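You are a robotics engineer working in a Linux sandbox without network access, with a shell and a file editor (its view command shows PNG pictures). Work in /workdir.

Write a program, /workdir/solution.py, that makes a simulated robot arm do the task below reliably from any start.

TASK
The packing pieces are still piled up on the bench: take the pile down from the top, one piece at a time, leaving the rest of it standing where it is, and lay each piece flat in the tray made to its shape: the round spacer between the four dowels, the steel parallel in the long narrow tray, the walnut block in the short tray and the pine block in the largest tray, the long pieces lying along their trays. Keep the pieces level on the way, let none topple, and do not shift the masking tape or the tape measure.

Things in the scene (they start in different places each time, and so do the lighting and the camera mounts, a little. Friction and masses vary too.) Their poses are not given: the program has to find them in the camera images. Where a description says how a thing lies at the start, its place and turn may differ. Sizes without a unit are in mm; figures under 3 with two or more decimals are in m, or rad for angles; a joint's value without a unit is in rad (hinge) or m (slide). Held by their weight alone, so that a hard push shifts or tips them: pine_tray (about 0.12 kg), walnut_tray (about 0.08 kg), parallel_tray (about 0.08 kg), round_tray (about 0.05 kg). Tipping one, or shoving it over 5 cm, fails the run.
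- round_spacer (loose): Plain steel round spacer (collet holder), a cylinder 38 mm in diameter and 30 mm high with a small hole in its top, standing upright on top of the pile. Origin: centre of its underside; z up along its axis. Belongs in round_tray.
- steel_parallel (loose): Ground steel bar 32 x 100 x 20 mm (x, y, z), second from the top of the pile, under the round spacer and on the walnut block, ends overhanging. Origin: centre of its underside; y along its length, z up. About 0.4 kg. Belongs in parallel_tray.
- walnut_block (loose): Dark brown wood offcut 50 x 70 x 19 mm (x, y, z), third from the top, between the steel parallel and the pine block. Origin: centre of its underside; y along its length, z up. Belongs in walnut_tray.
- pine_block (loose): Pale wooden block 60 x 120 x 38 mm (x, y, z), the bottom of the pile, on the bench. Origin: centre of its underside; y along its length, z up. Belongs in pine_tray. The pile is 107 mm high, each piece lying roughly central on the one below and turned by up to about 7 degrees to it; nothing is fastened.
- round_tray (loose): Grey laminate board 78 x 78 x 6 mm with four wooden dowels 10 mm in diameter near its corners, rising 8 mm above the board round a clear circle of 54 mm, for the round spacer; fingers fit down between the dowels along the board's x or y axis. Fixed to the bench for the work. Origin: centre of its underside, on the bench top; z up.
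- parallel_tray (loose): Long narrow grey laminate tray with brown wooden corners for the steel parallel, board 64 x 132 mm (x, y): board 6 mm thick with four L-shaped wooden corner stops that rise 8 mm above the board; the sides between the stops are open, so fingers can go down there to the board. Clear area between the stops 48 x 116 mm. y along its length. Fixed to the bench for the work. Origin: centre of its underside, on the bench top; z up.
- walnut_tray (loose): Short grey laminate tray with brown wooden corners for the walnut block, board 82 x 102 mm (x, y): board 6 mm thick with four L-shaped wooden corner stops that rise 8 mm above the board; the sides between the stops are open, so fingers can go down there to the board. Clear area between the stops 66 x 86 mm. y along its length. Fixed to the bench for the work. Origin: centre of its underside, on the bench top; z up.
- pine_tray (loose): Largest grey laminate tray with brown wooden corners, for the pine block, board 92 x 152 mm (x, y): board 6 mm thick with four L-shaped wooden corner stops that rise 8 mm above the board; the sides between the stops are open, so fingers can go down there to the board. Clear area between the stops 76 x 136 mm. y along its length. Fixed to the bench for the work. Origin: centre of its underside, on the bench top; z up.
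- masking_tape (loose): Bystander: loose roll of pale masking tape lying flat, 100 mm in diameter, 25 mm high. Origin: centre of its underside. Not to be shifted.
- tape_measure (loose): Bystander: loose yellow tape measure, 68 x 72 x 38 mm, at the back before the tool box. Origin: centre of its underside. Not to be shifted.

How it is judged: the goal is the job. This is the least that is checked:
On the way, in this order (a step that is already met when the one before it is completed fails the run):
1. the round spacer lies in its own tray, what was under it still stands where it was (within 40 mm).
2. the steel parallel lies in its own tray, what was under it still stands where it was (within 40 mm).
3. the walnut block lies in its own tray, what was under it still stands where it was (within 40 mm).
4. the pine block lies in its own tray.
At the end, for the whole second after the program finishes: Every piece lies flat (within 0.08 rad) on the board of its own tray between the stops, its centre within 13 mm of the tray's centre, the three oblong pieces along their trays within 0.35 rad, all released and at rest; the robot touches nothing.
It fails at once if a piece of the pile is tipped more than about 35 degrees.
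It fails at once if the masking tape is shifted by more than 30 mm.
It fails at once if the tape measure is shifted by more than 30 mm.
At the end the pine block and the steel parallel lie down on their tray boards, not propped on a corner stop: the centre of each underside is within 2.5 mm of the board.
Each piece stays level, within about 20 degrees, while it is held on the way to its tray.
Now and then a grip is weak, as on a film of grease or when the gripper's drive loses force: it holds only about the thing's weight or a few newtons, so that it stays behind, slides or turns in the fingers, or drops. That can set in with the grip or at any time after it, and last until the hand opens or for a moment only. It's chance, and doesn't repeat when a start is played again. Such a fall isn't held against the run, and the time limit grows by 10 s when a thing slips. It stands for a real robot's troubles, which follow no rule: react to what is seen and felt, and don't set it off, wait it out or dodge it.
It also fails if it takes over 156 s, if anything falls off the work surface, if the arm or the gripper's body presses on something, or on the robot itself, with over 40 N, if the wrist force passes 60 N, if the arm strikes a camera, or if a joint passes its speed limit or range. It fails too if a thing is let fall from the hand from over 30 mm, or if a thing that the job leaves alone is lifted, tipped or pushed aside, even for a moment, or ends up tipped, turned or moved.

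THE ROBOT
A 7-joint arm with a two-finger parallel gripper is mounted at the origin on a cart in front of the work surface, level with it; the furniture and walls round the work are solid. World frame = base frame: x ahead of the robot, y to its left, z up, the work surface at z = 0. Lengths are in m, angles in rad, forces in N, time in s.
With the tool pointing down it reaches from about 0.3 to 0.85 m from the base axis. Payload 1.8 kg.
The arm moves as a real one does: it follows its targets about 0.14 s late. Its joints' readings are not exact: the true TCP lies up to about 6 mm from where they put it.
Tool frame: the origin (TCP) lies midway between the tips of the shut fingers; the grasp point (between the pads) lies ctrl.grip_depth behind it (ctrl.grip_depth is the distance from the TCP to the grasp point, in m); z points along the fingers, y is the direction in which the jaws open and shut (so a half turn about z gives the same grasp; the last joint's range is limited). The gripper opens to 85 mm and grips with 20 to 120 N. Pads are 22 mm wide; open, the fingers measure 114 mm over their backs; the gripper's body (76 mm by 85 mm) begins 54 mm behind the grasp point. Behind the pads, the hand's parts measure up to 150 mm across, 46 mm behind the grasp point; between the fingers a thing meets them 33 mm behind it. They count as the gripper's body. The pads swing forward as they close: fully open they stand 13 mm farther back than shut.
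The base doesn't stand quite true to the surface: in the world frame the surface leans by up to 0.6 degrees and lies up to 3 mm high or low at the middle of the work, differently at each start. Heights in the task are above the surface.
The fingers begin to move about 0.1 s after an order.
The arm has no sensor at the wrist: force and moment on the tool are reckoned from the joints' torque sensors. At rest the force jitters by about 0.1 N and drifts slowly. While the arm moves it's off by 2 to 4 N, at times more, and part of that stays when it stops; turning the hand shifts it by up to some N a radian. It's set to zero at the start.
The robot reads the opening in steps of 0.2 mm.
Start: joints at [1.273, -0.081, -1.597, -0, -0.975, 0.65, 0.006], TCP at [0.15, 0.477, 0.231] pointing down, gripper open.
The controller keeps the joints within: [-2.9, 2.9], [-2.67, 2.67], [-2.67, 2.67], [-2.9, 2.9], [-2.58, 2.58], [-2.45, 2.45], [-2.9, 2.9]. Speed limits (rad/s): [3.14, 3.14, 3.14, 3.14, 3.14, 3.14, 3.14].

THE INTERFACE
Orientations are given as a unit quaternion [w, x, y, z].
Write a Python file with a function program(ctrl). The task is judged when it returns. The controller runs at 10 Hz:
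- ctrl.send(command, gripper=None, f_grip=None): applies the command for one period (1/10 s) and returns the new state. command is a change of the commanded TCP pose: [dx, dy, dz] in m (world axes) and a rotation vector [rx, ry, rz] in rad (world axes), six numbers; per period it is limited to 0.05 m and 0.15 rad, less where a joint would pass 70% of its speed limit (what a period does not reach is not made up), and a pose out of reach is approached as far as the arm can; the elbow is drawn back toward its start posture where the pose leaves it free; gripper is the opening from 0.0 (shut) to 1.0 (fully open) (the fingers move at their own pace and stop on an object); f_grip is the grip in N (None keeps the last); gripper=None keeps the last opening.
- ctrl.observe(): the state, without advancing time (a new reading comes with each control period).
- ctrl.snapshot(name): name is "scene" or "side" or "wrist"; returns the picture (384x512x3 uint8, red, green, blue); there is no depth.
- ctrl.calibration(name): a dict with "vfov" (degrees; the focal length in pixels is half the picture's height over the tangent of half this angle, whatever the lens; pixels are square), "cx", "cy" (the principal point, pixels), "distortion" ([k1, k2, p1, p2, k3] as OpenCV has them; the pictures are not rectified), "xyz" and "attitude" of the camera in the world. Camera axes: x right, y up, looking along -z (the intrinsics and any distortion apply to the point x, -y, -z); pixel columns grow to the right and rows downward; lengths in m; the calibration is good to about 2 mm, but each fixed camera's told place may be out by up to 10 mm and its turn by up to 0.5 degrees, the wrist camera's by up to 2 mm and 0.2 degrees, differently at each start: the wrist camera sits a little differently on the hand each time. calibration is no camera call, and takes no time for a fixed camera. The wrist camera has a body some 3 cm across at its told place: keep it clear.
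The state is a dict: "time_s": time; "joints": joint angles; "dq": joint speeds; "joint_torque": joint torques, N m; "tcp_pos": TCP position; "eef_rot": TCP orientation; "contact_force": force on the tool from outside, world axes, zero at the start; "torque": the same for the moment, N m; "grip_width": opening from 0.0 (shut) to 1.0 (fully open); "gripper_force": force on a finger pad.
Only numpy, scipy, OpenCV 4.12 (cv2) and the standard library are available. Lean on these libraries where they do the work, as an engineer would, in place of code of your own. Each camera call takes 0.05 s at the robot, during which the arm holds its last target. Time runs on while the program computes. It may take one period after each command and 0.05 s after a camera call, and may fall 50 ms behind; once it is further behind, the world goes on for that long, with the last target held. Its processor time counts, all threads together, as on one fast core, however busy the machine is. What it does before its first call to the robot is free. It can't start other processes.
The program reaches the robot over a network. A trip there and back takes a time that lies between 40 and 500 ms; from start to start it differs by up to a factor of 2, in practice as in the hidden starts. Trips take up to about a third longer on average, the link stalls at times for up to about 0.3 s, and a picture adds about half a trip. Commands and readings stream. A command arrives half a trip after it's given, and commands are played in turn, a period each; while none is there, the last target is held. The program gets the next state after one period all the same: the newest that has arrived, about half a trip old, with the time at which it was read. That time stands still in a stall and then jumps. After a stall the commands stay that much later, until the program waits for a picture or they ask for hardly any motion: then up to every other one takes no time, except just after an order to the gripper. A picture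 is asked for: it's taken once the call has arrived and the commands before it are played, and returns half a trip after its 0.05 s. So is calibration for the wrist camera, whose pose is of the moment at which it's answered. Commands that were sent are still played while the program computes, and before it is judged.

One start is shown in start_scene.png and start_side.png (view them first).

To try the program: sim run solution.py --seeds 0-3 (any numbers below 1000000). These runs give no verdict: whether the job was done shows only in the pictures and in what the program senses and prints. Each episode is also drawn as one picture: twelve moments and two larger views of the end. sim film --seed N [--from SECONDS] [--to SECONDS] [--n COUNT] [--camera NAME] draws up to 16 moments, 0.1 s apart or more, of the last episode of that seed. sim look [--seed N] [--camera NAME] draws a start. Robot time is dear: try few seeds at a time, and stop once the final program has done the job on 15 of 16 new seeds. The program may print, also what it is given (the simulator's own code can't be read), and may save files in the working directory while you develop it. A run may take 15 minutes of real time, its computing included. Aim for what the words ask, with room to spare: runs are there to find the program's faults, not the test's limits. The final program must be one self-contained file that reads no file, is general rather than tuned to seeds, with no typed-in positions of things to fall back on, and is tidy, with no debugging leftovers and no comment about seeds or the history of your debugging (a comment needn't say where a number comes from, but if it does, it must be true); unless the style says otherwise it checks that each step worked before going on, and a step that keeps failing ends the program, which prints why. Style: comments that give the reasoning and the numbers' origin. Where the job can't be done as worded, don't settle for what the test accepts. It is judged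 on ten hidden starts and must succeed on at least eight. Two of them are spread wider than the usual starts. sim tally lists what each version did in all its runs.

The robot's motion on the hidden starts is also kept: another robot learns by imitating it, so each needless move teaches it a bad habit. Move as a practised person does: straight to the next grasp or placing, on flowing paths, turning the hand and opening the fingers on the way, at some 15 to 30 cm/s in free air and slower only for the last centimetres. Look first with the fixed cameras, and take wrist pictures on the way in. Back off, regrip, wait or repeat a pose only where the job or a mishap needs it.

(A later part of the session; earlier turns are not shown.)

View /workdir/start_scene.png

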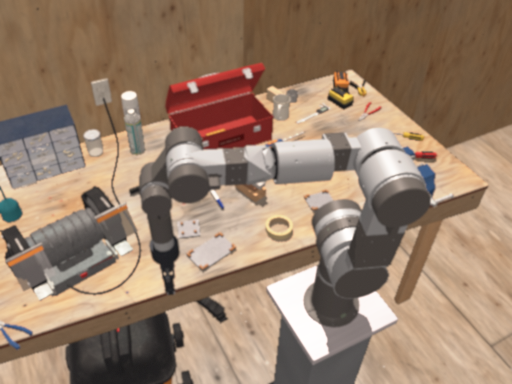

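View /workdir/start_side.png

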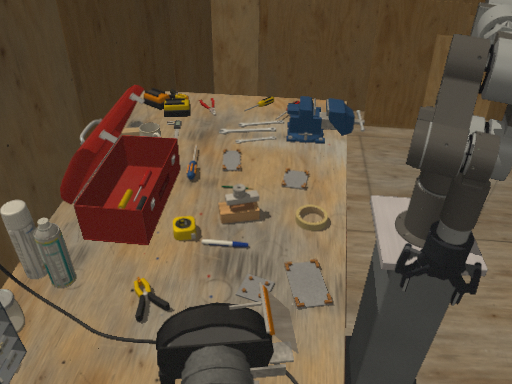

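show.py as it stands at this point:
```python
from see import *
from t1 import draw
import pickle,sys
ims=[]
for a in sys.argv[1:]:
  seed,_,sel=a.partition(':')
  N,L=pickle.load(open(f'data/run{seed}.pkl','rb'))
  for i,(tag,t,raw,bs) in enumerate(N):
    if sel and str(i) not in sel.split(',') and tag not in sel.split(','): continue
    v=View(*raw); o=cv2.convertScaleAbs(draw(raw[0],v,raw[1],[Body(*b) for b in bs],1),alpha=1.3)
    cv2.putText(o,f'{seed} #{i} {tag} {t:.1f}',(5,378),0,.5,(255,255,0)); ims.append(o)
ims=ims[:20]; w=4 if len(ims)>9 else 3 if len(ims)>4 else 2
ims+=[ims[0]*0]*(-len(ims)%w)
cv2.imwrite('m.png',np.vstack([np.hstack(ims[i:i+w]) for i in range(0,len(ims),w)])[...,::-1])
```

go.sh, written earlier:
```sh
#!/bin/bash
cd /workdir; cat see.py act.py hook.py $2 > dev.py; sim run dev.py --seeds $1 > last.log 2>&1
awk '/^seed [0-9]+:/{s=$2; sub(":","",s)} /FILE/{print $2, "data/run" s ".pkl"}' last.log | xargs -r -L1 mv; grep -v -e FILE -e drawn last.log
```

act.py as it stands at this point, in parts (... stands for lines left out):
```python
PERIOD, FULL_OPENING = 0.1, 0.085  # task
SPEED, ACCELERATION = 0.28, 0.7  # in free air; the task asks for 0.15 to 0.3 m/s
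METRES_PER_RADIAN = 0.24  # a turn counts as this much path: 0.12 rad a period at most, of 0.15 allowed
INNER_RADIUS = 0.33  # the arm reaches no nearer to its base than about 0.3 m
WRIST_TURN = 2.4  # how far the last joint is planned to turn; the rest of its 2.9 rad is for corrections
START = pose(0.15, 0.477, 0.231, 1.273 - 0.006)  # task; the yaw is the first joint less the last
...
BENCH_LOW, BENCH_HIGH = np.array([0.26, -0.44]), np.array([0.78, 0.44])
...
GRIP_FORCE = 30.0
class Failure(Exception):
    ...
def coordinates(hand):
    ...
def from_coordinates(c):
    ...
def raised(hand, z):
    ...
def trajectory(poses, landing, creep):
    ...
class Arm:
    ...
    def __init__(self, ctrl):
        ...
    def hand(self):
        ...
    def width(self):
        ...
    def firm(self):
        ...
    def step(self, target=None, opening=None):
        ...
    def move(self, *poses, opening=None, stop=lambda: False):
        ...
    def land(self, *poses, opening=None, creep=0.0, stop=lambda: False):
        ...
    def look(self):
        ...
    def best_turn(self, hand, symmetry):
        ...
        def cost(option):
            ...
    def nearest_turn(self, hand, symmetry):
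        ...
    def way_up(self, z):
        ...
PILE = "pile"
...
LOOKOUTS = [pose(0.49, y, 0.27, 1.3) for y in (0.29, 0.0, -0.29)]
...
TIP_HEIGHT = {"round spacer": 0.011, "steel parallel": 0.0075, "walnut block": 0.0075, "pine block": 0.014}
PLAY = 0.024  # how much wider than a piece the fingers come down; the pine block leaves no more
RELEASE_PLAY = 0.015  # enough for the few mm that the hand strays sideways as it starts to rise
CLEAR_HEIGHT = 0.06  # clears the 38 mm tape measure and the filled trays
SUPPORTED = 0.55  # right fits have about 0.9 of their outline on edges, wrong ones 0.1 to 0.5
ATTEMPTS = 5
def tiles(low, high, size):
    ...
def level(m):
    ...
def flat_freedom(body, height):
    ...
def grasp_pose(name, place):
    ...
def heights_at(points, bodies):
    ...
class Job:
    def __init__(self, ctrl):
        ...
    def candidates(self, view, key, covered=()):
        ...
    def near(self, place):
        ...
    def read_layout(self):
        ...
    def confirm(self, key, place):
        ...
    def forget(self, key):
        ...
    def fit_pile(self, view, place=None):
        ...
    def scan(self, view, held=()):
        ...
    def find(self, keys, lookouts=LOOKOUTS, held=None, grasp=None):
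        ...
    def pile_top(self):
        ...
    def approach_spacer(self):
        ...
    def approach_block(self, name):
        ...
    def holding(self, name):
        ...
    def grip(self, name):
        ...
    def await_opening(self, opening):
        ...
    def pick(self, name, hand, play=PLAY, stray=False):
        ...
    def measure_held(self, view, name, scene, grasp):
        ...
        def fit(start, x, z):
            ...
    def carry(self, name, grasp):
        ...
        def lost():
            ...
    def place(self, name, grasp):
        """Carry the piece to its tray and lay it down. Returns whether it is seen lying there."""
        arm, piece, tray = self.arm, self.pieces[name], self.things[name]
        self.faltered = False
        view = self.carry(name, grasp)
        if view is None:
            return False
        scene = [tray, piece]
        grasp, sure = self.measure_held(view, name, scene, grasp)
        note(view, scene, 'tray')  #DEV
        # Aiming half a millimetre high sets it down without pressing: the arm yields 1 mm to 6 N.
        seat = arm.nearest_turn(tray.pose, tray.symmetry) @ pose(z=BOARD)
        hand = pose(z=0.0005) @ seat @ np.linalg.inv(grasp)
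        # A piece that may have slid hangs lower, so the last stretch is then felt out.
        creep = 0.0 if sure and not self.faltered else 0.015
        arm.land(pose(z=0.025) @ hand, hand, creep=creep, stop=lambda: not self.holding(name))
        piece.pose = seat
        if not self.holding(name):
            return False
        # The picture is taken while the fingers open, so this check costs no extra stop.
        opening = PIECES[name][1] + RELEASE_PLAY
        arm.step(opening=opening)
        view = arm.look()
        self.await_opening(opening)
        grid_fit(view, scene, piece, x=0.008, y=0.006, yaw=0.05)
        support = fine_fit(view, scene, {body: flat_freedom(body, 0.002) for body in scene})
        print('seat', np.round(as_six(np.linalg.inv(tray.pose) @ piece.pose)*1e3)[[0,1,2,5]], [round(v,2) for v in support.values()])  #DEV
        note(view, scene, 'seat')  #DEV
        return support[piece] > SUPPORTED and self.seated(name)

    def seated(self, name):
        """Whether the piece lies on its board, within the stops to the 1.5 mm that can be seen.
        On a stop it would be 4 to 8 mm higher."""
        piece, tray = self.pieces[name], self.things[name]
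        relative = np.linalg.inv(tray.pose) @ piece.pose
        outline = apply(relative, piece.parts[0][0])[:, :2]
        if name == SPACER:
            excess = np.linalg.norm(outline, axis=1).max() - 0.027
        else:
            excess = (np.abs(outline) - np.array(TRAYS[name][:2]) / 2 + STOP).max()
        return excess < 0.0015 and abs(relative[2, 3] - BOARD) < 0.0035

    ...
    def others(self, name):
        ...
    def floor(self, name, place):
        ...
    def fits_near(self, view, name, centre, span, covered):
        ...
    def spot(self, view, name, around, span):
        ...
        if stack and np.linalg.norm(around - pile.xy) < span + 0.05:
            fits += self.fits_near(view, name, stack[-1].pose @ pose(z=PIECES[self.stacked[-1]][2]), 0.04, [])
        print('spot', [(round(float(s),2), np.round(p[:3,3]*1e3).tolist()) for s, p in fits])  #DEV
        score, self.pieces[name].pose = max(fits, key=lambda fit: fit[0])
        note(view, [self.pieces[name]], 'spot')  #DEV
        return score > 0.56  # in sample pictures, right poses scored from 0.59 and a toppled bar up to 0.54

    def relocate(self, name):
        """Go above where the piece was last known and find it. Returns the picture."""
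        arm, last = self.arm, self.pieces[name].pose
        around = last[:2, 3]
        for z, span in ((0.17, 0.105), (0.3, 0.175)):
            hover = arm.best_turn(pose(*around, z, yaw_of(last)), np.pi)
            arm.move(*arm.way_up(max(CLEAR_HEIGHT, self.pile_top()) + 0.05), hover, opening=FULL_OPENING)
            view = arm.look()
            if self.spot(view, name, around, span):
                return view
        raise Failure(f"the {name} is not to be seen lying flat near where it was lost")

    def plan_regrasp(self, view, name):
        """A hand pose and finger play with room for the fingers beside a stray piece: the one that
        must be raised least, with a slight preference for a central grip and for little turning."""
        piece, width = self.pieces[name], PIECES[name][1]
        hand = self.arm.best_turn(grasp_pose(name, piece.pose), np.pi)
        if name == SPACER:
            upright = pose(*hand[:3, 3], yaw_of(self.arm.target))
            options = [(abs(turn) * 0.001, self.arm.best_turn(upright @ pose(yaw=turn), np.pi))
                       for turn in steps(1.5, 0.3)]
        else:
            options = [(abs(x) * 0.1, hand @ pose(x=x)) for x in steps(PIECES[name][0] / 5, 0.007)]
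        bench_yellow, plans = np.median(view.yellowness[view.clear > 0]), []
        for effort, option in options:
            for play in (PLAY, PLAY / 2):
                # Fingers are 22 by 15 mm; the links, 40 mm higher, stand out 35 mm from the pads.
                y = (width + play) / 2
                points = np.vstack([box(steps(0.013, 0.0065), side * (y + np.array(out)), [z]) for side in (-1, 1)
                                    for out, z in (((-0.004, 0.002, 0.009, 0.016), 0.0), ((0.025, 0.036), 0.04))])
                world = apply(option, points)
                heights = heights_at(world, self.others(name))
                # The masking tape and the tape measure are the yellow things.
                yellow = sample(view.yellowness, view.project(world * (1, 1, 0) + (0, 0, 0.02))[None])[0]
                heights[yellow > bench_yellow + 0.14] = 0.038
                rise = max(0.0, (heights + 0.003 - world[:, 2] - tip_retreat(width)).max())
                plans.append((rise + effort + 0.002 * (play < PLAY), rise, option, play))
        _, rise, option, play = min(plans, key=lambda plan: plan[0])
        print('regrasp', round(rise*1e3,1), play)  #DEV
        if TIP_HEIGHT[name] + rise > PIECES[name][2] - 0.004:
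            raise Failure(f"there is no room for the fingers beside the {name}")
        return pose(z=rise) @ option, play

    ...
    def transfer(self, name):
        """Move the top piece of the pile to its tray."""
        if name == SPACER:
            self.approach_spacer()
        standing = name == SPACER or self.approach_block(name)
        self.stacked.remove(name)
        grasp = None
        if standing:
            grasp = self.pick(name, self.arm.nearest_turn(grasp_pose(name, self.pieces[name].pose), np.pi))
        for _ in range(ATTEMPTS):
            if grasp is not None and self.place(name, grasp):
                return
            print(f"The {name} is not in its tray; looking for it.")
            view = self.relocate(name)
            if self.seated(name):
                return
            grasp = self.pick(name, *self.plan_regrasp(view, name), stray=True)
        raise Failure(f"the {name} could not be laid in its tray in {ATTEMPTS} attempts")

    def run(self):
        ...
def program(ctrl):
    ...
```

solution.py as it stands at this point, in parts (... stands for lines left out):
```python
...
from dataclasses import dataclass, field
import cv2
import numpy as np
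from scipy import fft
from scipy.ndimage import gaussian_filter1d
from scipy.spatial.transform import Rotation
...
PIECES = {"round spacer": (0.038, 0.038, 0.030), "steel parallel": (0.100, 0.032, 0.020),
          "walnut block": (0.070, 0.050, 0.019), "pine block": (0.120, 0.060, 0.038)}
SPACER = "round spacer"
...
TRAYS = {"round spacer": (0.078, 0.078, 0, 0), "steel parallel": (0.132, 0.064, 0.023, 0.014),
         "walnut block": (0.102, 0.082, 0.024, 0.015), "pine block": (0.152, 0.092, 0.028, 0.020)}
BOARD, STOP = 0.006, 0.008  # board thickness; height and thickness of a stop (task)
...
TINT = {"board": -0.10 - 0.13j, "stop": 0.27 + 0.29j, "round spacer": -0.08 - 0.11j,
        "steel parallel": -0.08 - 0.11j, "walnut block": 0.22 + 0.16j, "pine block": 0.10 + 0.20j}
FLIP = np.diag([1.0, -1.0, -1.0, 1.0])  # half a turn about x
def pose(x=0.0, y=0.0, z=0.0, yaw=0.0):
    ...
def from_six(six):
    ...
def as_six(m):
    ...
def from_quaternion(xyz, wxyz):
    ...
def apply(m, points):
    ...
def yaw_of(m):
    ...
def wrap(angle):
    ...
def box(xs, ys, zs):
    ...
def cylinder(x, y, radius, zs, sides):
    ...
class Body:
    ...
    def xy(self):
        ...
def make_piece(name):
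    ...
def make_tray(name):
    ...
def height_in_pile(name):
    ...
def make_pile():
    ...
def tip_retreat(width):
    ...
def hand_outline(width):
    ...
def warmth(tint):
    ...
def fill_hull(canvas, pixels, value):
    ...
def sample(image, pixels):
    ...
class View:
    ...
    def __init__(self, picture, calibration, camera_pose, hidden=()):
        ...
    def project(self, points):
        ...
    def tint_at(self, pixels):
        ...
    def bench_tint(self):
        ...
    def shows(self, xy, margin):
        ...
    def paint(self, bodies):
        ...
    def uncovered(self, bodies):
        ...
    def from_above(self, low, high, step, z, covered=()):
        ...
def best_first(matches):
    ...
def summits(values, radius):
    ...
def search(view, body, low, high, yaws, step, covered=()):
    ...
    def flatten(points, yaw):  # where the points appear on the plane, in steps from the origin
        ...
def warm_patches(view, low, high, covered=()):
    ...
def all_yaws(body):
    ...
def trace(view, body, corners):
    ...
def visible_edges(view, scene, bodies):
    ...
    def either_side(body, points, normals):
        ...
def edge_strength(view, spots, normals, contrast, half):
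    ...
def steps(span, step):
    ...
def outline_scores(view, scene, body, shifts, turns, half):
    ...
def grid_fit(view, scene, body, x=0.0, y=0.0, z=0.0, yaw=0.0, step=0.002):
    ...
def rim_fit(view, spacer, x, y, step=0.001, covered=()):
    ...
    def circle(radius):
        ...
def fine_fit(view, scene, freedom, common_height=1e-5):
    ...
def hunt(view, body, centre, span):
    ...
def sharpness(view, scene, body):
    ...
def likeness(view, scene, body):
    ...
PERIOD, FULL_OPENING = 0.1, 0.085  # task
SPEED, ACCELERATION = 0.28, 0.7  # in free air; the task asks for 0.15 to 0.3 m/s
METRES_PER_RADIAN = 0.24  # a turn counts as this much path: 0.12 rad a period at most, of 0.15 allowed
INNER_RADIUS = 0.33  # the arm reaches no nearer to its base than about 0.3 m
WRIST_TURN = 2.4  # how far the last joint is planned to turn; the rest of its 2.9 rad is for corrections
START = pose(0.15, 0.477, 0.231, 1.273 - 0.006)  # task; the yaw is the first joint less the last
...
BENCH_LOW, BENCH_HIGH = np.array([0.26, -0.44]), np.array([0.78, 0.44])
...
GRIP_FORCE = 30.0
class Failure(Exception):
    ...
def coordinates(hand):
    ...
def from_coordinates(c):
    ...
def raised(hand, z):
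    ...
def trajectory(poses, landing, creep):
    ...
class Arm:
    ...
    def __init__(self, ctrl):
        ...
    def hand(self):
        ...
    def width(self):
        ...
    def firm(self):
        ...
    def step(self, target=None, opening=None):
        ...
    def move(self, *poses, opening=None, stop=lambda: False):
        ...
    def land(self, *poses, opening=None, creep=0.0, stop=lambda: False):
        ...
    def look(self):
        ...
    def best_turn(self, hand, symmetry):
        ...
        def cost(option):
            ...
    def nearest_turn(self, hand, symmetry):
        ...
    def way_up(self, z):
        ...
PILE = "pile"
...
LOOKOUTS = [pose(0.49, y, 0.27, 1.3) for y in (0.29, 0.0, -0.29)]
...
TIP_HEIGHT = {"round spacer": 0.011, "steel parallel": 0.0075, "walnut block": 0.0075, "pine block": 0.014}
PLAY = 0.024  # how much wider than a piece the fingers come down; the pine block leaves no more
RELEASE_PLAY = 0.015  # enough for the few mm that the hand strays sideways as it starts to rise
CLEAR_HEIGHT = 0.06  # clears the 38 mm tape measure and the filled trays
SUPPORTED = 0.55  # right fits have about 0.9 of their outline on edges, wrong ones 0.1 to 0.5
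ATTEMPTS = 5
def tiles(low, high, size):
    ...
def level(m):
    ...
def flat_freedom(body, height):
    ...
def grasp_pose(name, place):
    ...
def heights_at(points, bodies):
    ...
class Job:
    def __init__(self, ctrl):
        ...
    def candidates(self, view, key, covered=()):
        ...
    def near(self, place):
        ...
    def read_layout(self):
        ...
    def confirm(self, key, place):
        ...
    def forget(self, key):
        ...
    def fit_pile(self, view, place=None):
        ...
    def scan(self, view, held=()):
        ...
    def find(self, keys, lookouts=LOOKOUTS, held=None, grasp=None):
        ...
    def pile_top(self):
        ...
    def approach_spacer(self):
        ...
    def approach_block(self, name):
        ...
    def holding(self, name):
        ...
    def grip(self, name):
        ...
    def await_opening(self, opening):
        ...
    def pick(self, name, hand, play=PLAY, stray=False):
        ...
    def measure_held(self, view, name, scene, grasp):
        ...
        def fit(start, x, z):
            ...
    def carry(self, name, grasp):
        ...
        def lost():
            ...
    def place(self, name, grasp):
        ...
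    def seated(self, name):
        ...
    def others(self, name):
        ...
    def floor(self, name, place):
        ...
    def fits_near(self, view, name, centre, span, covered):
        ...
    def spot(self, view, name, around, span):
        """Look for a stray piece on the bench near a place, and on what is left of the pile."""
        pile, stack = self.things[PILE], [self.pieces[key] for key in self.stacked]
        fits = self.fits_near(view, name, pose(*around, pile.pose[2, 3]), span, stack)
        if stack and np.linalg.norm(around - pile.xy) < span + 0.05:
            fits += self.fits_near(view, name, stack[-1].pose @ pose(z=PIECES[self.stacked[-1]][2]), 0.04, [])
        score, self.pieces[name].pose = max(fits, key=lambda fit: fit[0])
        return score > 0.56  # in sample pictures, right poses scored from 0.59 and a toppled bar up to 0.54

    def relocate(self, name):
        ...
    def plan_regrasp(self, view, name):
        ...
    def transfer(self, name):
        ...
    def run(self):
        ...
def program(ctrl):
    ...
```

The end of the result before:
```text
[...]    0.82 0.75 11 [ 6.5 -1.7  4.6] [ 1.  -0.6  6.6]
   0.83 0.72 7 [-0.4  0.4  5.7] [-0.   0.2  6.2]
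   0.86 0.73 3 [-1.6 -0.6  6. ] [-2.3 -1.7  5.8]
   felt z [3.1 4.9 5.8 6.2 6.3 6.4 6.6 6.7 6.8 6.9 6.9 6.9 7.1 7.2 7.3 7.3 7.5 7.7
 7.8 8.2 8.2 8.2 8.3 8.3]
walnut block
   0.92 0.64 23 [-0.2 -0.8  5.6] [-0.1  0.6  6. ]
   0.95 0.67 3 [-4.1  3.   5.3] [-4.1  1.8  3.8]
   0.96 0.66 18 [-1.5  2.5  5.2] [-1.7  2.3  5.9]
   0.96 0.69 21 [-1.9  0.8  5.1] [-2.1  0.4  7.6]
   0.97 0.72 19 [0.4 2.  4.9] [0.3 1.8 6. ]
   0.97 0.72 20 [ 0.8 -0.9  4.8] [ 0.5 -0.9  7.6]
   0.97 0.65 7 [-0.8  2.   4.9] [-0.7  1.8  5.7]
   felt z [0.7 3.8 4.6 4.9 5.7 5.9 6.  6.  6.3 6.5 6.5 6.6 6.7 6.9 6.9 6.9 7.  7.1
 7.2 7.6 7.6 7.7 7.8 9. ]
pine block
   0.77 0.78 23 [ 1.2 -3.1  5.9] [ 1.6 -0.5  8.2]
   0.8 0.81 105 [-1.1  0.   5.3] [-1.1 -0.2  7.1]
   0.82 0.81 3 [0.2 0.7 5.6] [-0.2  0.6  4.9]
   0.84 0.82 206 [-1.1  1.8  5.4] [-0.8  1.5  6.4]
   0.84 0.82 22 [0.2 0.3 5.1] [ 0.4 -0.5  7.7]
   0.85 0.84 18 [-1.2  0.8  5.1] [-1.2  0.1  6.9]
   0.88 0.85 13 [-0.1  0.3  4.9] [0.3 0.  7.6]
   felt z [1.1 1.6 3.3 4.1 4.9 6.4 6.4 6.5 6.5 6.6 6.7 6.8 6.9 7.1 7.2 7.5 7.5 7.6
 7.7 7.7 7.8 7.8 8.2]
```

```bash
cd /workdir && python3 - <<'E'
s=open('act.py').read()
def rep(o,n):
    global s
    assert s.count(o)==1,o; s=s.replace(o,n)
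rep('''        note(view, scene, 'seat')  #DEV
        return support''','''        note(view, scene, 'seat')  #DEV
        if name == SPACER and support[piece] < 0.75:
            # In the hand's shadow the spacer hardly shows on its grey board. Where the fingers let
            # go of it then tells as much, because on a dowel it would have held the hand up.
            piece.pose = arm.hand @ grasp
            return self.seated(name)
        return support''')
rep("abs(relative[2, 3] - BOARD) < 0.0035","relative[2, 3] - BOARD < 0.0035")
a=s.index('    def relocate('); b=s.index('    def plan_regrasp')
s=s[:a]+'''    def relocate(self, name):
        """Go above where the piece was last known and find it. Returns the picture. Further looks
        are from higher up, to see more, and from one side, to take the hand's shadow off the place."""
        arm, last = self.arm, self.pieces[name].pose
        around, bearing = last[:2, 3], np.arctan2(last[1, 3], last[0, 3])
        inward = -np.copysign(1.0, bearing) / np.linalg.norm(around)  # turn per metre, away from the machines
        looks = [(pose(*around, 0.17, yaw_of(last)), 0.105)]
        looks += [(pose(yaw=aside * inward) @ pose(*around, 0.28, bearing), 0.175) for aside in (0.09, 0.18)]
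        for hover, span in looks:
            arm.move(*arm.way_up(max(CLEAR_HEIGHT, self.pile_top()) + 0.05), arm.best_turn(hover, np.pi),
                     opening=FULL_OPENING)
            view = arm.look()
            if self.spot(view, name, around, span):
                return view
        raise Failure(f"the {name} is not to be seen lying flat near where it was lost")

'''+s[b:]
rep("is not in its tray; looking for it.","is not seen in its tray; looking for it.")
open('act.py','w').write(s)
E
cat drop.py; cat > doubt.py <<'E'
_place=Job.place; SEEN=set()
def place(self,name,grasp):
    ok=_place(self,name,grasp)
    if name in (SPACER,'steel parallel') and name not in SEEN:
        SEEN.add(name); print('seated',ok,'- forcing a search'); return False
    return ok
Job.place=place
E
./go.sh 404,212 doubt.py | grep -v -e ' pile ' -e ' tray \[' -e grasp; python3 show.py 404:spot 212:spot
```

View /workdir/m.png

```text
import random
_carry=Job.carry; DONE=set()
def carry(self,name,grasp):
    if name not in DONE:
        DONE.add(name); d=np.linalg.norm(self.things[name].xy-self.arm.target[:2,3])
        r=random.Random(int(d*1e6)); CUR.update(n=int(4+r.random()*(d/.028+4)),w=PIECES[name][1])
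    return _carry(self,name,grasp)
Job.carry=carry
def meddle(c,g,f):
    if 'n' in CUR:
        CUR['n']-=1
        if CUR['n']==0: print('FORCED DROP'); return (CUR['w']+.004)/.085,f
        if CUR['n']==-2: del CUR['n']; return 0.0,f
    return g,f
seed 404: ran (75.07 s, 4.12 s of it while the program computed)
  peaks (forces smoothed over 0.04 s; joint_speed as a share of its limit): {'wrist_N': 6.79, 'joint_speed': 0.36}
  printed:
    8.1 seated False - forcing a search
    8.1 The round spacer is not seen in its tray; looking for it.
    9.5 spot [(0.38, [486.0, -154.0, -6.0]), (0.67, [559.0, -236.0, 71.0])]
    15.0 The round spacer is not seen in its tray; looking for it.
    16.4 spot [(0.38, [509.0, -158.0, -6.0]), (0.65, [562.0, -234.0, 71.0])]
    23.9 held [  0.3  -1.8 -11.    0.    0.    0. ] (0.56, np.True_)
    26.0 seat [-0.00e+00  1.00e+00  7.00e+00  1.57e+03] [(0.9), (0.4)]
    26.0 The round spacer lies in its tray, 1 mm off centre.
    34.5 held [-0.7 -1.9 -8.2 -0.   0.  -1.6] (0.98, np.True_)
    36.6 seat [1.000e+00 3.000e+00 6.000e+00 3.136e+03] [(0.78), (0.97)]
    36.6 seated True - forcing a search
    36.6 The steel parallel is not seen in its tray; looking for it.
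    38.4 spot [(0.19, [389.0, -157.0, -3.0]), (0.16, [398.0, -37.0, -9.0]), (0.36, [369.0, -158.0, -9.0]), (0.3, [434.0, -81.0, -8.0]), (0.44, [407.0, -169.0, -2.0]), (0.48, [402.0, -151.0, -1.0])]
    41.2 spot [(0.09, [392.0, -159.0, -3.0]), (0.0, [207.0, -216.0, -6.0]), (-0.37, [562.0, -217.0, 50.0]), (-0.44, [562.0, -221.0, 50.0]), (0.57, [406.0, -168.0, -3.0]), (-0.37, [555.0, -241.0, 50.0]), (0.0, [583.0, -236.0, 50.0]), (0.0, [585.0, -229.0, 56.0]), (-0.06, [559.0, -204.0, 47.0]), (0.0, [555.0, -226.0, 50.0]), (0.0, [585.0, -219.0, 57.0]), (-0.44, [568.0, -202.0, 57.0])]
    48.2 held [-17.7  -2.4  -7.3  -0.   -0.   -3.3] (0.8, False)
    51.4 seat [-2.000e+00 -1.000e+00  6.000e+00  3.101e+03] [(0.75), (0.92)]
    51.4 The steel parallel lies in its tray, 2 mm off centre.
    59.6 held [-0.5 -1.8 -5.8 -0.  -0.  -0.5] (0.94, np.True_)
    61.6 seat [-1.000e+00  1.000e+00  5.000e+00  3.137e+03] [(0.66), (0.94)]
    61.6 The walnut block lies in its tray, 1 mm off centre.
    70.3 held [ -0.1  -1.9 -10.1   0.    0.    1.4] (0.74, np.True_)
    72.3 seat [1.000e+00 1.000e+00 5.000e+00 3.135e+03] [(0.85), (0.77)]
    72.3 The pine block lies in its tray, 1 mm off centre.
    73.6 Done.
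seed 212: ran (54.53 s, 1.74 s of it while the program computed)
  peaks (forces smoothed over 0.04 s; joint_speed as a share of its limit): {'wrist_N': 6.45, 'joint_speed': 0.31}
  printed:
    10.6 held [  3.1   1.3 -11.8   0.    0.   -0. ] (0.77, np.True_)
    12.7 seat [0.000e+00 1.000e+00 6.000e+00 1.568e+03] [(0.97), (0.68)]
    12.7 seated True - forcing a search
    12.7 The round spacer is not seen in its tray; looking for it.
    14.5 spot [(0.86, [645.0, 235.0, 4.0])]
    14.5 The round spacer lies in its tray, 0 mm off centre.
    24.4 held [ 0.5  1.2 -8.8 -0.   0.   0. ] (1.0, np.True_)
    26.5 seat [ 0.00e+00  2.00e+00  5.00e+00 -3.14e+03] [(0.72), (0.96)]
    26.5 seated True - forcing a search
    26.5 The steel parallel is not seen in its tray; looking for it.
    28.3 spot [(0.09, [305.0, -314.0, 3.0]), (0.64, [289.0, -308.0, 3.0]), (0.35, [203.0, -280.0, -3.0]), (0.28, [319.0, -292.0, 3.0]), (-0.01, [180.0, -239.0, 7.0]), (0.0, [360.0, -188.0, -3.0])]
    28.3 The steel parallel lies in its tray, 4 mm off centre.
    37.4 held [-0.4  1.  -6.1 -0.  -0.  -2.4] (0.99, np.True_)
    39.5 seat [   0.    0.    4. 3133.] [(0.68), (0.99)]
    39.5 The walnut block lies in its tray, 0 mm off centre.
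    48.3 held [ -0.6   1.  -17.6   0.    0.    0.6] (0.97, False)
    51.5 seat [ 0.000e+00  1.000e+00  5.000e+00 -3.141e+03] [(0.85), (0.97)]
    51.5 The pine block lies in its tray, 1 mm off centre.
    53.0 Done.
2 run
```

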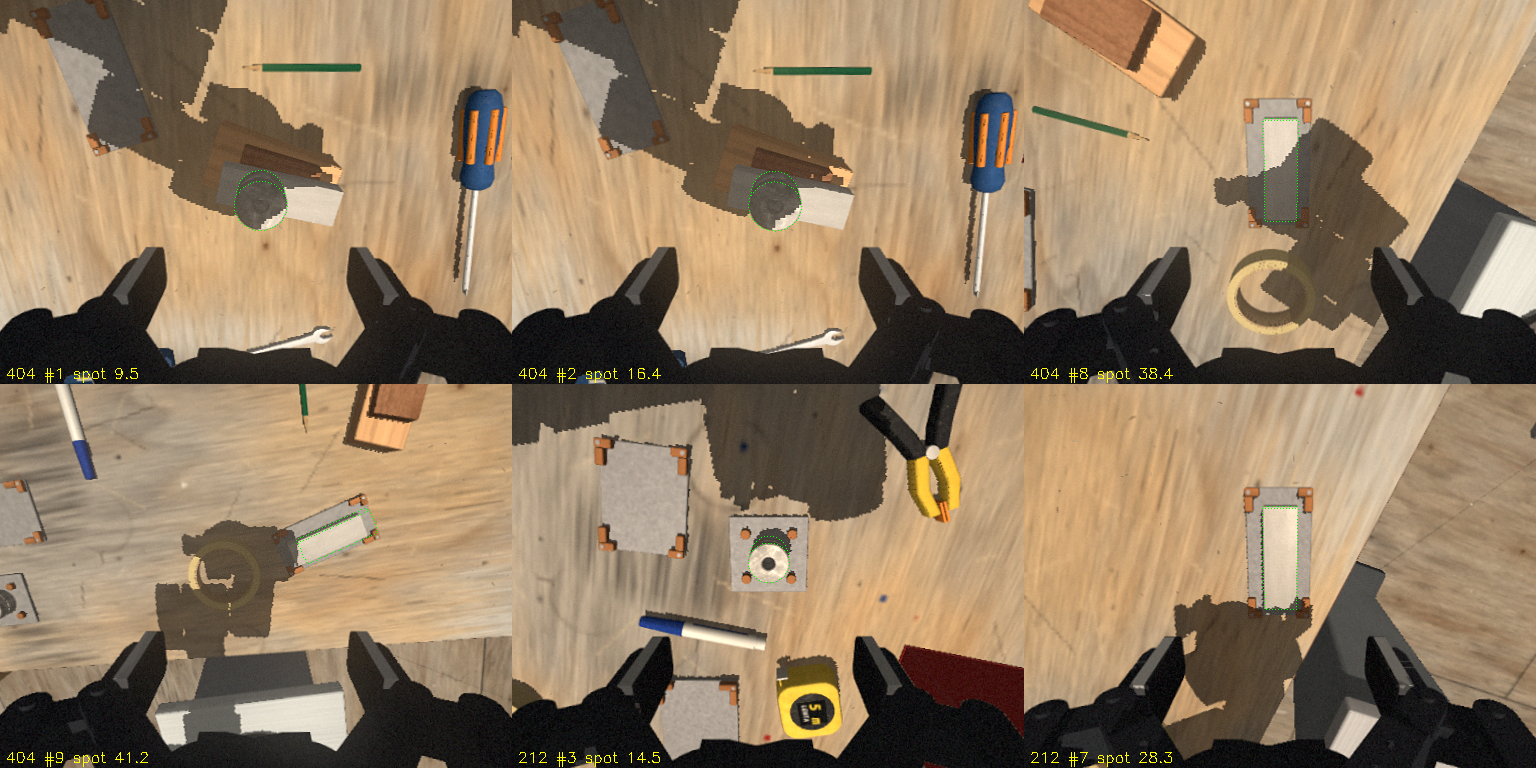

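```bash
cd /workdir && python3 - <<'E'
s=open('act.py').read()
def rep(o,n):
    global s
    assert s.count(o)==1,o; s=s.replace(o,n)
rep("in (0.09, 0.18)]","in (0.13, 0.2)]")
rep("        return score > 0.56  # in sample pictures, right poses scored from 0.59 and a toppled bar up to 0.54\n",
"        # In sample pictures, right poses in good light scored from about 0.6, a toppled bar up to 0.54.\n        return score > 0.56\n")
open('act.py','w').write(s)
E
cat see.py act.py | grep -v '#DEV' > solution.py; awk 'length>120' solution.py; python3 -c "import solution"; sim run solution.py --seeds 500-507 | grep -v drawn; sim tally | tail -1
```

```text
seed 500: ran (44.25 s, 1.52 s of it while the program computed)
  peaks (forces smoothed over 0.04 s; joint_speed as a share of its limit): {'wrist_N': 7.31, 'joint_speed': 0.25}
  printed:
    The round spacer lies in its tray, 1 mm off centre.
    The steel parallel lies in its tray, 5 mm off centre.
    The walnut block lies in its tray, 0 mm off centre.
    The pine block lies in its tray, 1 mm off centre.
    Done.
seed 501: ran (43.61 s, 1.21 s of it while the program computed)
  peaks (forces smoothed over 0.04 s; joint_speed as a share of its limit): {'wrist_N': 7.16, 'joint_speed': 0.23}
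  printed:
    The round spacer lies in its tray, 2 mm off centre.
    The steel parallel lies in its tray, 1 mm off centre.
    The walnut block lies in its tray, 1 mm off centre.
    The pine block lies in its tray, 1 mm off centre.
    Done.
seed 502: ran (45.49 s, 1.06 s of it while the program computed)
  peaks (forces smoothed over 0.04 s; joint_speed as a share of its limit): {'wrist_N': 7.18, 'joint_speed': 0.29}
  printed:
    The round spacer lies in its tray, 3 mm off centre.
    The steel parallel lies in its tray, 1 mm off centre.
    The walnut block lies in its tray, 0 mm off centre.
    The pine block lies in its tray, 1 mm off centre.
    Done.
seed 503: ran (47.0 s, 1.5 s of it while the program computed)
  peaks (forces smoothed over 0.04 s; joint_speed as a share of its limit): {'wrist_N': 7.12, 'joint_speed': 0.39}
  printed:
    The round spacer lies in its tray, 1 mm off centre.
    The steel parallel lies in its tray, 1 mm off centre.
    The walnut block lies in its tray, 1 mm off centre.
    The pine block lies in its tray, 0 mm off centre.
    Done.
seed 504: ran (47.73 s, 1.45 s of it while the program computed)
  peaks (forces smoothed over 0.04 s; joint_speed as a share of its limit): {'wrist_N': 7.23, 'joint_speed': 0.34}
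  printed:
    The round spacer lies in its tray, 2 mm off centre.
    The steel parallel lies in its tray, 1 mm off centre.
    The walnut block lies in its tray, 1 mm off centre.
    The pine block lies in its tray, 1 mm off centre.
    Done.
seed 505: ran (49.03 s, 0.89 s of it while the program computed)
  peaks (forces smoothed over 0.04 s; joint_speed as a share of its limit): {'wrist_N': 7.21, 'joint_speed': 0.25}
  printed:
    The round spacer lies in its tray, 1 mm off centre.
    The steel parallel lies in its tray, 1 mm off centre.
    The walnut block lies in its tray, 0 mm off centre.
    The pine block lies in its tray, 1 mm off centre.
    Done.
seed 506: ran (43.1 s, 0.61 s of it while the program computed)
  peaks (forces smoothed over 0.04 s; joint_speed as a share of its limit): {'wrist_N': 7.24, 'joint_speed': 0.3}
  printed:
    The round spacer lies in its tray, 1 mm off centre.
    The steel parallel lies in its tray, 1 mm off centre.
    The walnut block lies in its tray, 1 mm off centre.
    The pine block lies in its tray, 1 mm off centre.
    Done.
seed 507: ran (41.15 s, 0.53 s of it while the program computed)
  peaks (forces smoothed over 0.04 s; joint_speed as a share of its limit): {'wrist_N': 11.94, 'joint_speed': 0.36}
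  printed:
    The round spacer lies in its tray, 0 mm off centre.
    The steel parallel lies in its tray, 2 mm off centre.
    The walnut block lies in its tray, 2 mm off centre.
    The pine block lies in its tray, 1 mm off centre.
    Done.
8 run
version 19, solution.py as it stands: 8 runs, on seeds 500-507; peak wrist force 12 N, highest fall 1 mm, largest shift of a thing to be left alone 0 mm
```

```bash
cd /workdir && sim run solution.py --seeds 508-515 | grep -v drawn; sim tally | tail -1; ls pics | grep -E '_5[01][0-9]'
```

```text
seed 508: ran (46.6 s, 1.82 s of it while the program computed)
  peaks (forces smoothed over 0.04 s; joint_speed as a share of its limit): {'wrist_N': 6.6, 'joint_speed': 0.26}
  printed:
    The round spacer lies in its tray, 2 mm off centre.
    The steel parallel lies in its tray, 0 mm off centre.
    The walnut block lies in its tray, 2 mm off centre.
    The pine block lies in its tray, 1 mm off centre.
    Done.
seed 509: ran (42.73 s, 2.17 s of it while the program computed)
  peaks (forces smoothed over 0.04 s; joint_speed as a share of its limit): {'wrist_N': 7.16, 'joint_speed': 0.3}
  printed:
    The round spacer lies in its tray, 1 mm off centre.
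    The steel parallel lies in its tray, 4 mm off centre.
    The walnut block lies in its tray, 0 mm off centre.
    The pine block lies in its tray, 1 mm off centre.
    Done.
seed 510: ran (54.85 s, 2.58 s of it while the program computed)
  peaks (forces smoothed over 0.04 s; joint_speed as a share of its limit): {'wrist_N': 16.76, 'joint_speed': 0.3}
  printed:
    The round spacer lies in its tray, 3 mm off centre.
    The steel parallel is not seen in its tray; looking for it.
    The steel parallel lies in its tray, 1 mm off centre.
    The walnut block lies in its tray, 1 mm off centre.
    The pine block lies in its tray, 1 mm off centre.
    Done.
seed 511: ran (51.63 s, 3.0 s of it while the program computed)
  peaks (forces smoothed over 0.04 s; joint_speed as a share of its limit): {'wrist_N': 6.84, 'joint_speed': 0.32}
  printed:
    The round spacer lies in its tray, 0 mm off centre.
    The steel parallel is not seen in its tray; looking for it.
    The steel parallel lies in its tray, 1 mm off centre.
    The walnut block lies in its tray, 1 mm off centre.
    The pine block lies in its tray, 1 mm off centre.
    Done.
seed 512: ran (52.58 s, 1.91 s of it while the program computed)
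  peaks (forces smoothed over 0.04 s; joint_speed as a share of its limit): {'wrist_N': 6.95, 'joint_speed': 0.34}
  printed:
    The round spacer lies in its tray, 1 mm off centre.
    The steel parallel is not seen in its tray; looking for it.
    The steel parallel lies in its tray, 1 mm off centre.
    The walnut block lies in its tray, 1 mm off centre.
    The pine block lies in its tray, 1 mm off centre.
    Done.
seed 513: ran (41.99 s, 1.04 s of it while the program computed)
  peaks (forces smoothed over 0.04 s; joint_speed as a share of its limit): {'wrist_N': 6.95, 'joint_speed': 0.26}
  printed:
    The round spacer lies in its tray, 0 mm off centre.
    The steel parallel lies in its tray, 0 mm off centre.
    The walnut block lies in its tray, 1 mm off centre.
    The pine block lies in its tray, 1 mm off centre.
    Done.
seed 514: ran (50.17 s, 1.95 s of it while the program computed)
  peaks (forces smoothed over 0.04 s; joint_speed as a share of its limit): {'wrist_N': 6.54, 'joint_speed': 0.37}
  printed:
    The round spacer lies in its tray, 1 mm off centre.
    The steel parallel lies in its tray, 1 mm off centre.
    The walnut block lies in its tray, 2 mm off centre.
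    The pine block lies in its tray, 2 mm off centre.
    Done.
seed 515: ran (48.08 s, 1.62 s of it while the program computed)
  peaks (forces smoothed over 0.04 s; joint_speed as a share of its limit): {'wrist_N': 10.87, 'joint_speed': 0.4}
  printed:
    The round spacer lies in its tray, 1 mm off centre.
    The steel parallel lies in its tray, 1 mm off centre.
    The walnut block lies in its tray, 0 mm off centre.
    The pine block lies in its tray, 1 mm off centre.
    Done.
8 run
version 19, solution.py as it stands: 16 runs, on seeds 500-515; peak wrist force 17 N, highest fall 1 mm, largest shift of a thing to be left alone 0 mm
film_149_500.png
film_149_501.png
film_149_502.png
film_149_503.png
film_149_504.png
film_149_505.png
film_149_506.png
film_149_507.png
film_157_508.png
film_157_509.png
film_157_510.png
film_157_511.png
film_157_512.png
film_157_513.png
film_157_514.png
film_157_515.png
```

```bash
cd /workdir && for s in 510 511 512; do sim film --seed $s --from 15 --to 30 --n 16 --camera wrist; done; python3 - <<'E'
import cv2,glob,numpy as np
ims=[]
for f in sorted(glob.glob('/workdir/pics/film_*_5[01][0-9].png')):
    im=cv2.imread(f)[675+110:675+400,600+190:600+430]
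    im=cv2.resize(im,None,fx=1.6,fy=1.3,interpolation=cv2.INTER_CUBIC); cv2.putText(im,f[-7:-4],(5,20),0,.7,(0,255,255),2); ims.append(im)
cv2.imwrite('/workdir/m.png',np.vstack([np.hstack(ims[i:i+4]) for i in range(0,16,4)]))
p=[cv2.resize(cv2.imread(sorted(glob.glob(f'/workdir/pics/part_*_{s}.png'))[-1]),None,fx=.7,fy=.7,interpolation=cv2.INTER_AREA) for s in (510,511,512)]
cv2.imwrite('/workdir/m2.png',np.vstack(p))
E
grep -n -i -E "seed|debug|#DEV|open\(" solution.py; wc -l solution.py
```

View /workdir/m.png

View /workdir/m2.png

```text
picture: /workdir/pics/part_10_510.png
picture: /workdir/pics/part_11_511.png
picture: /workdir/pics/part_12_512.png
1144 solution.py
```

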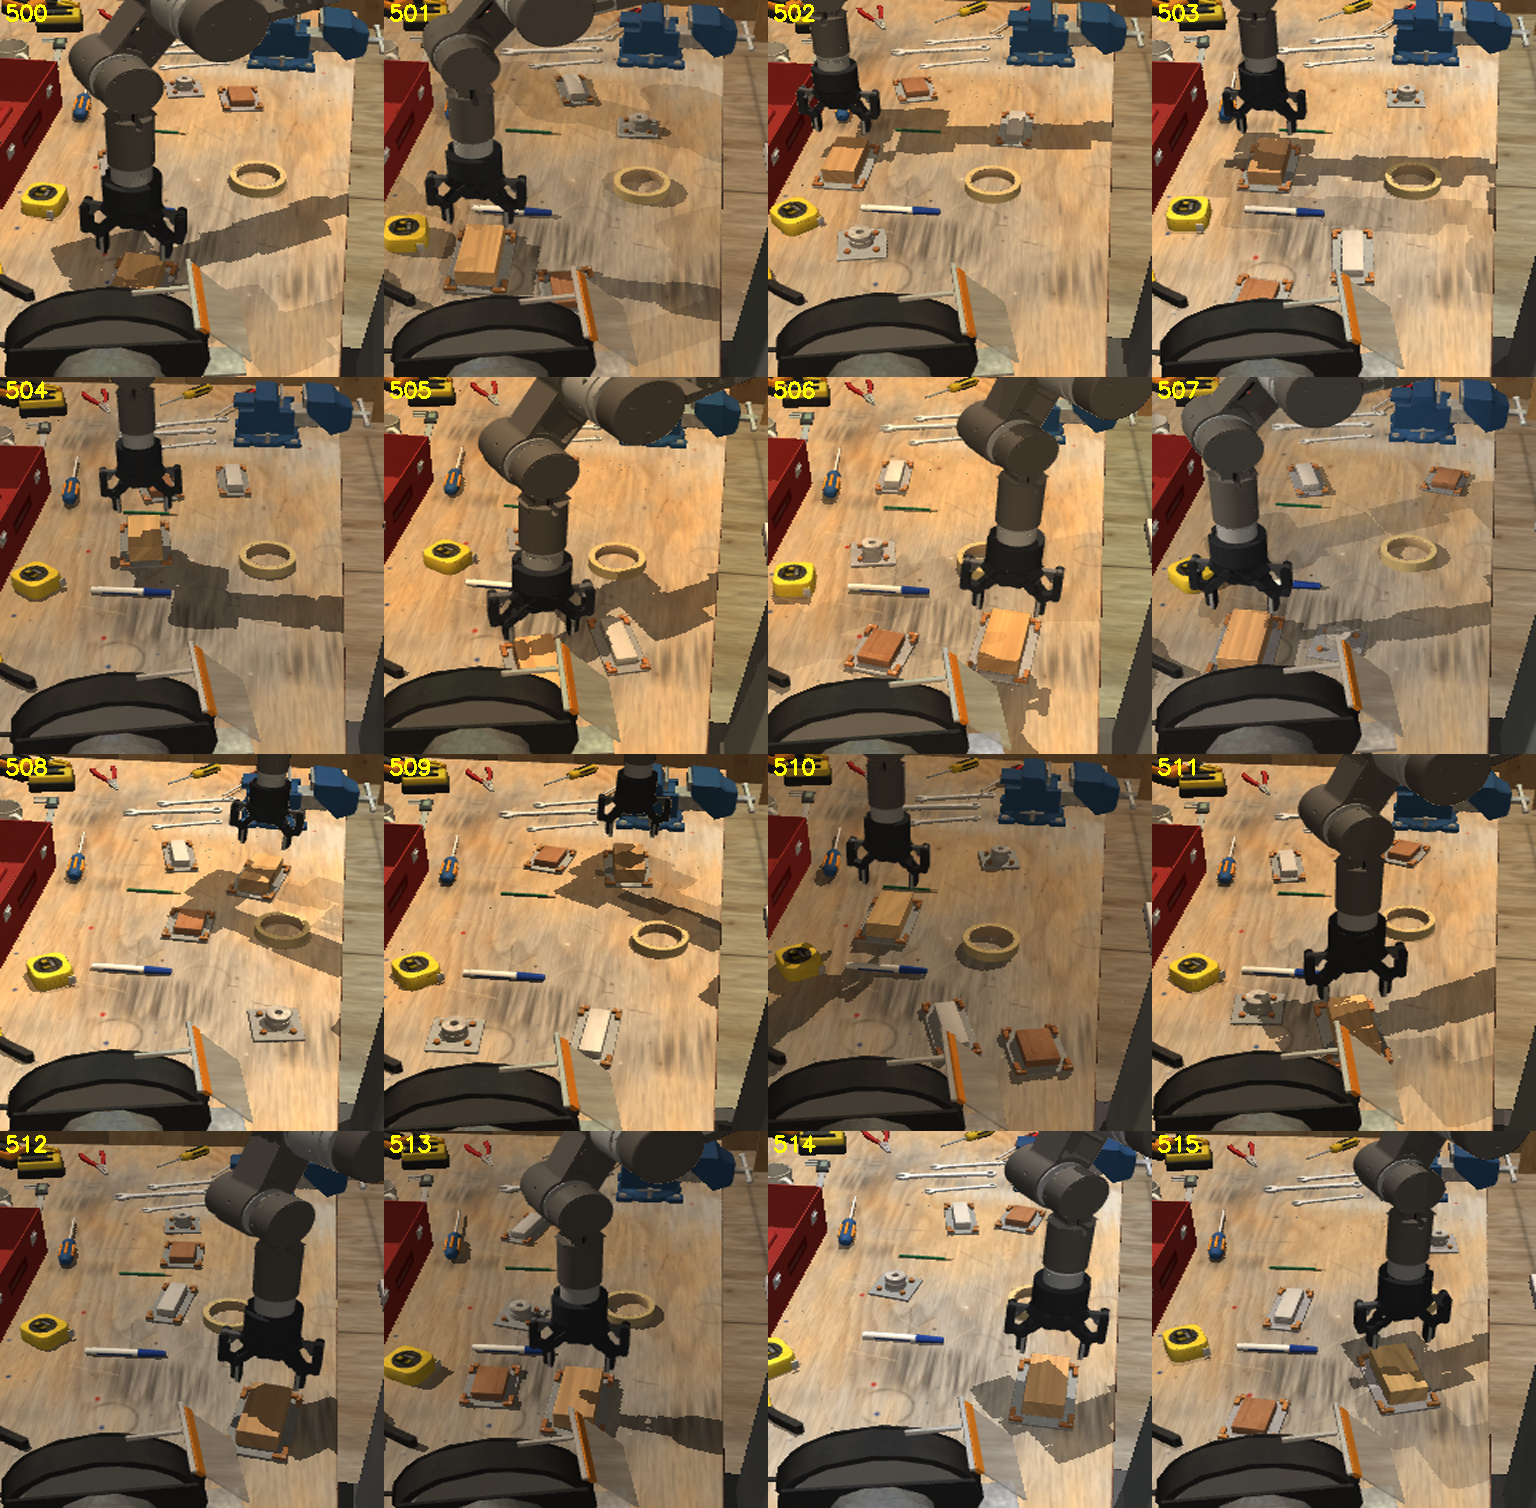

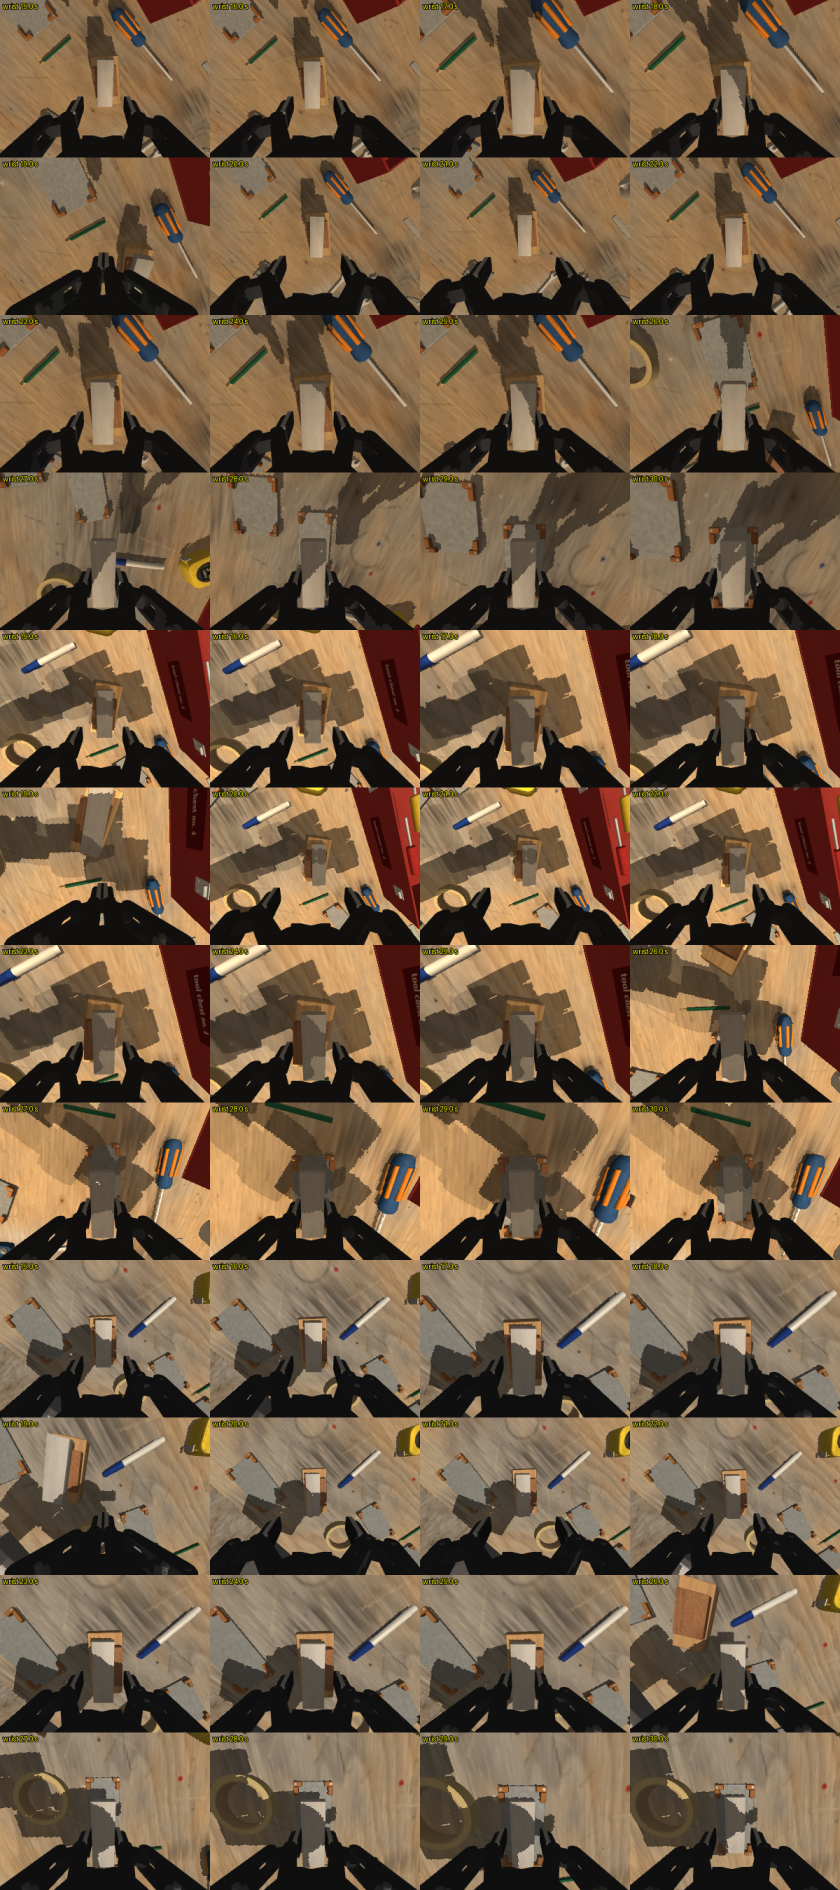

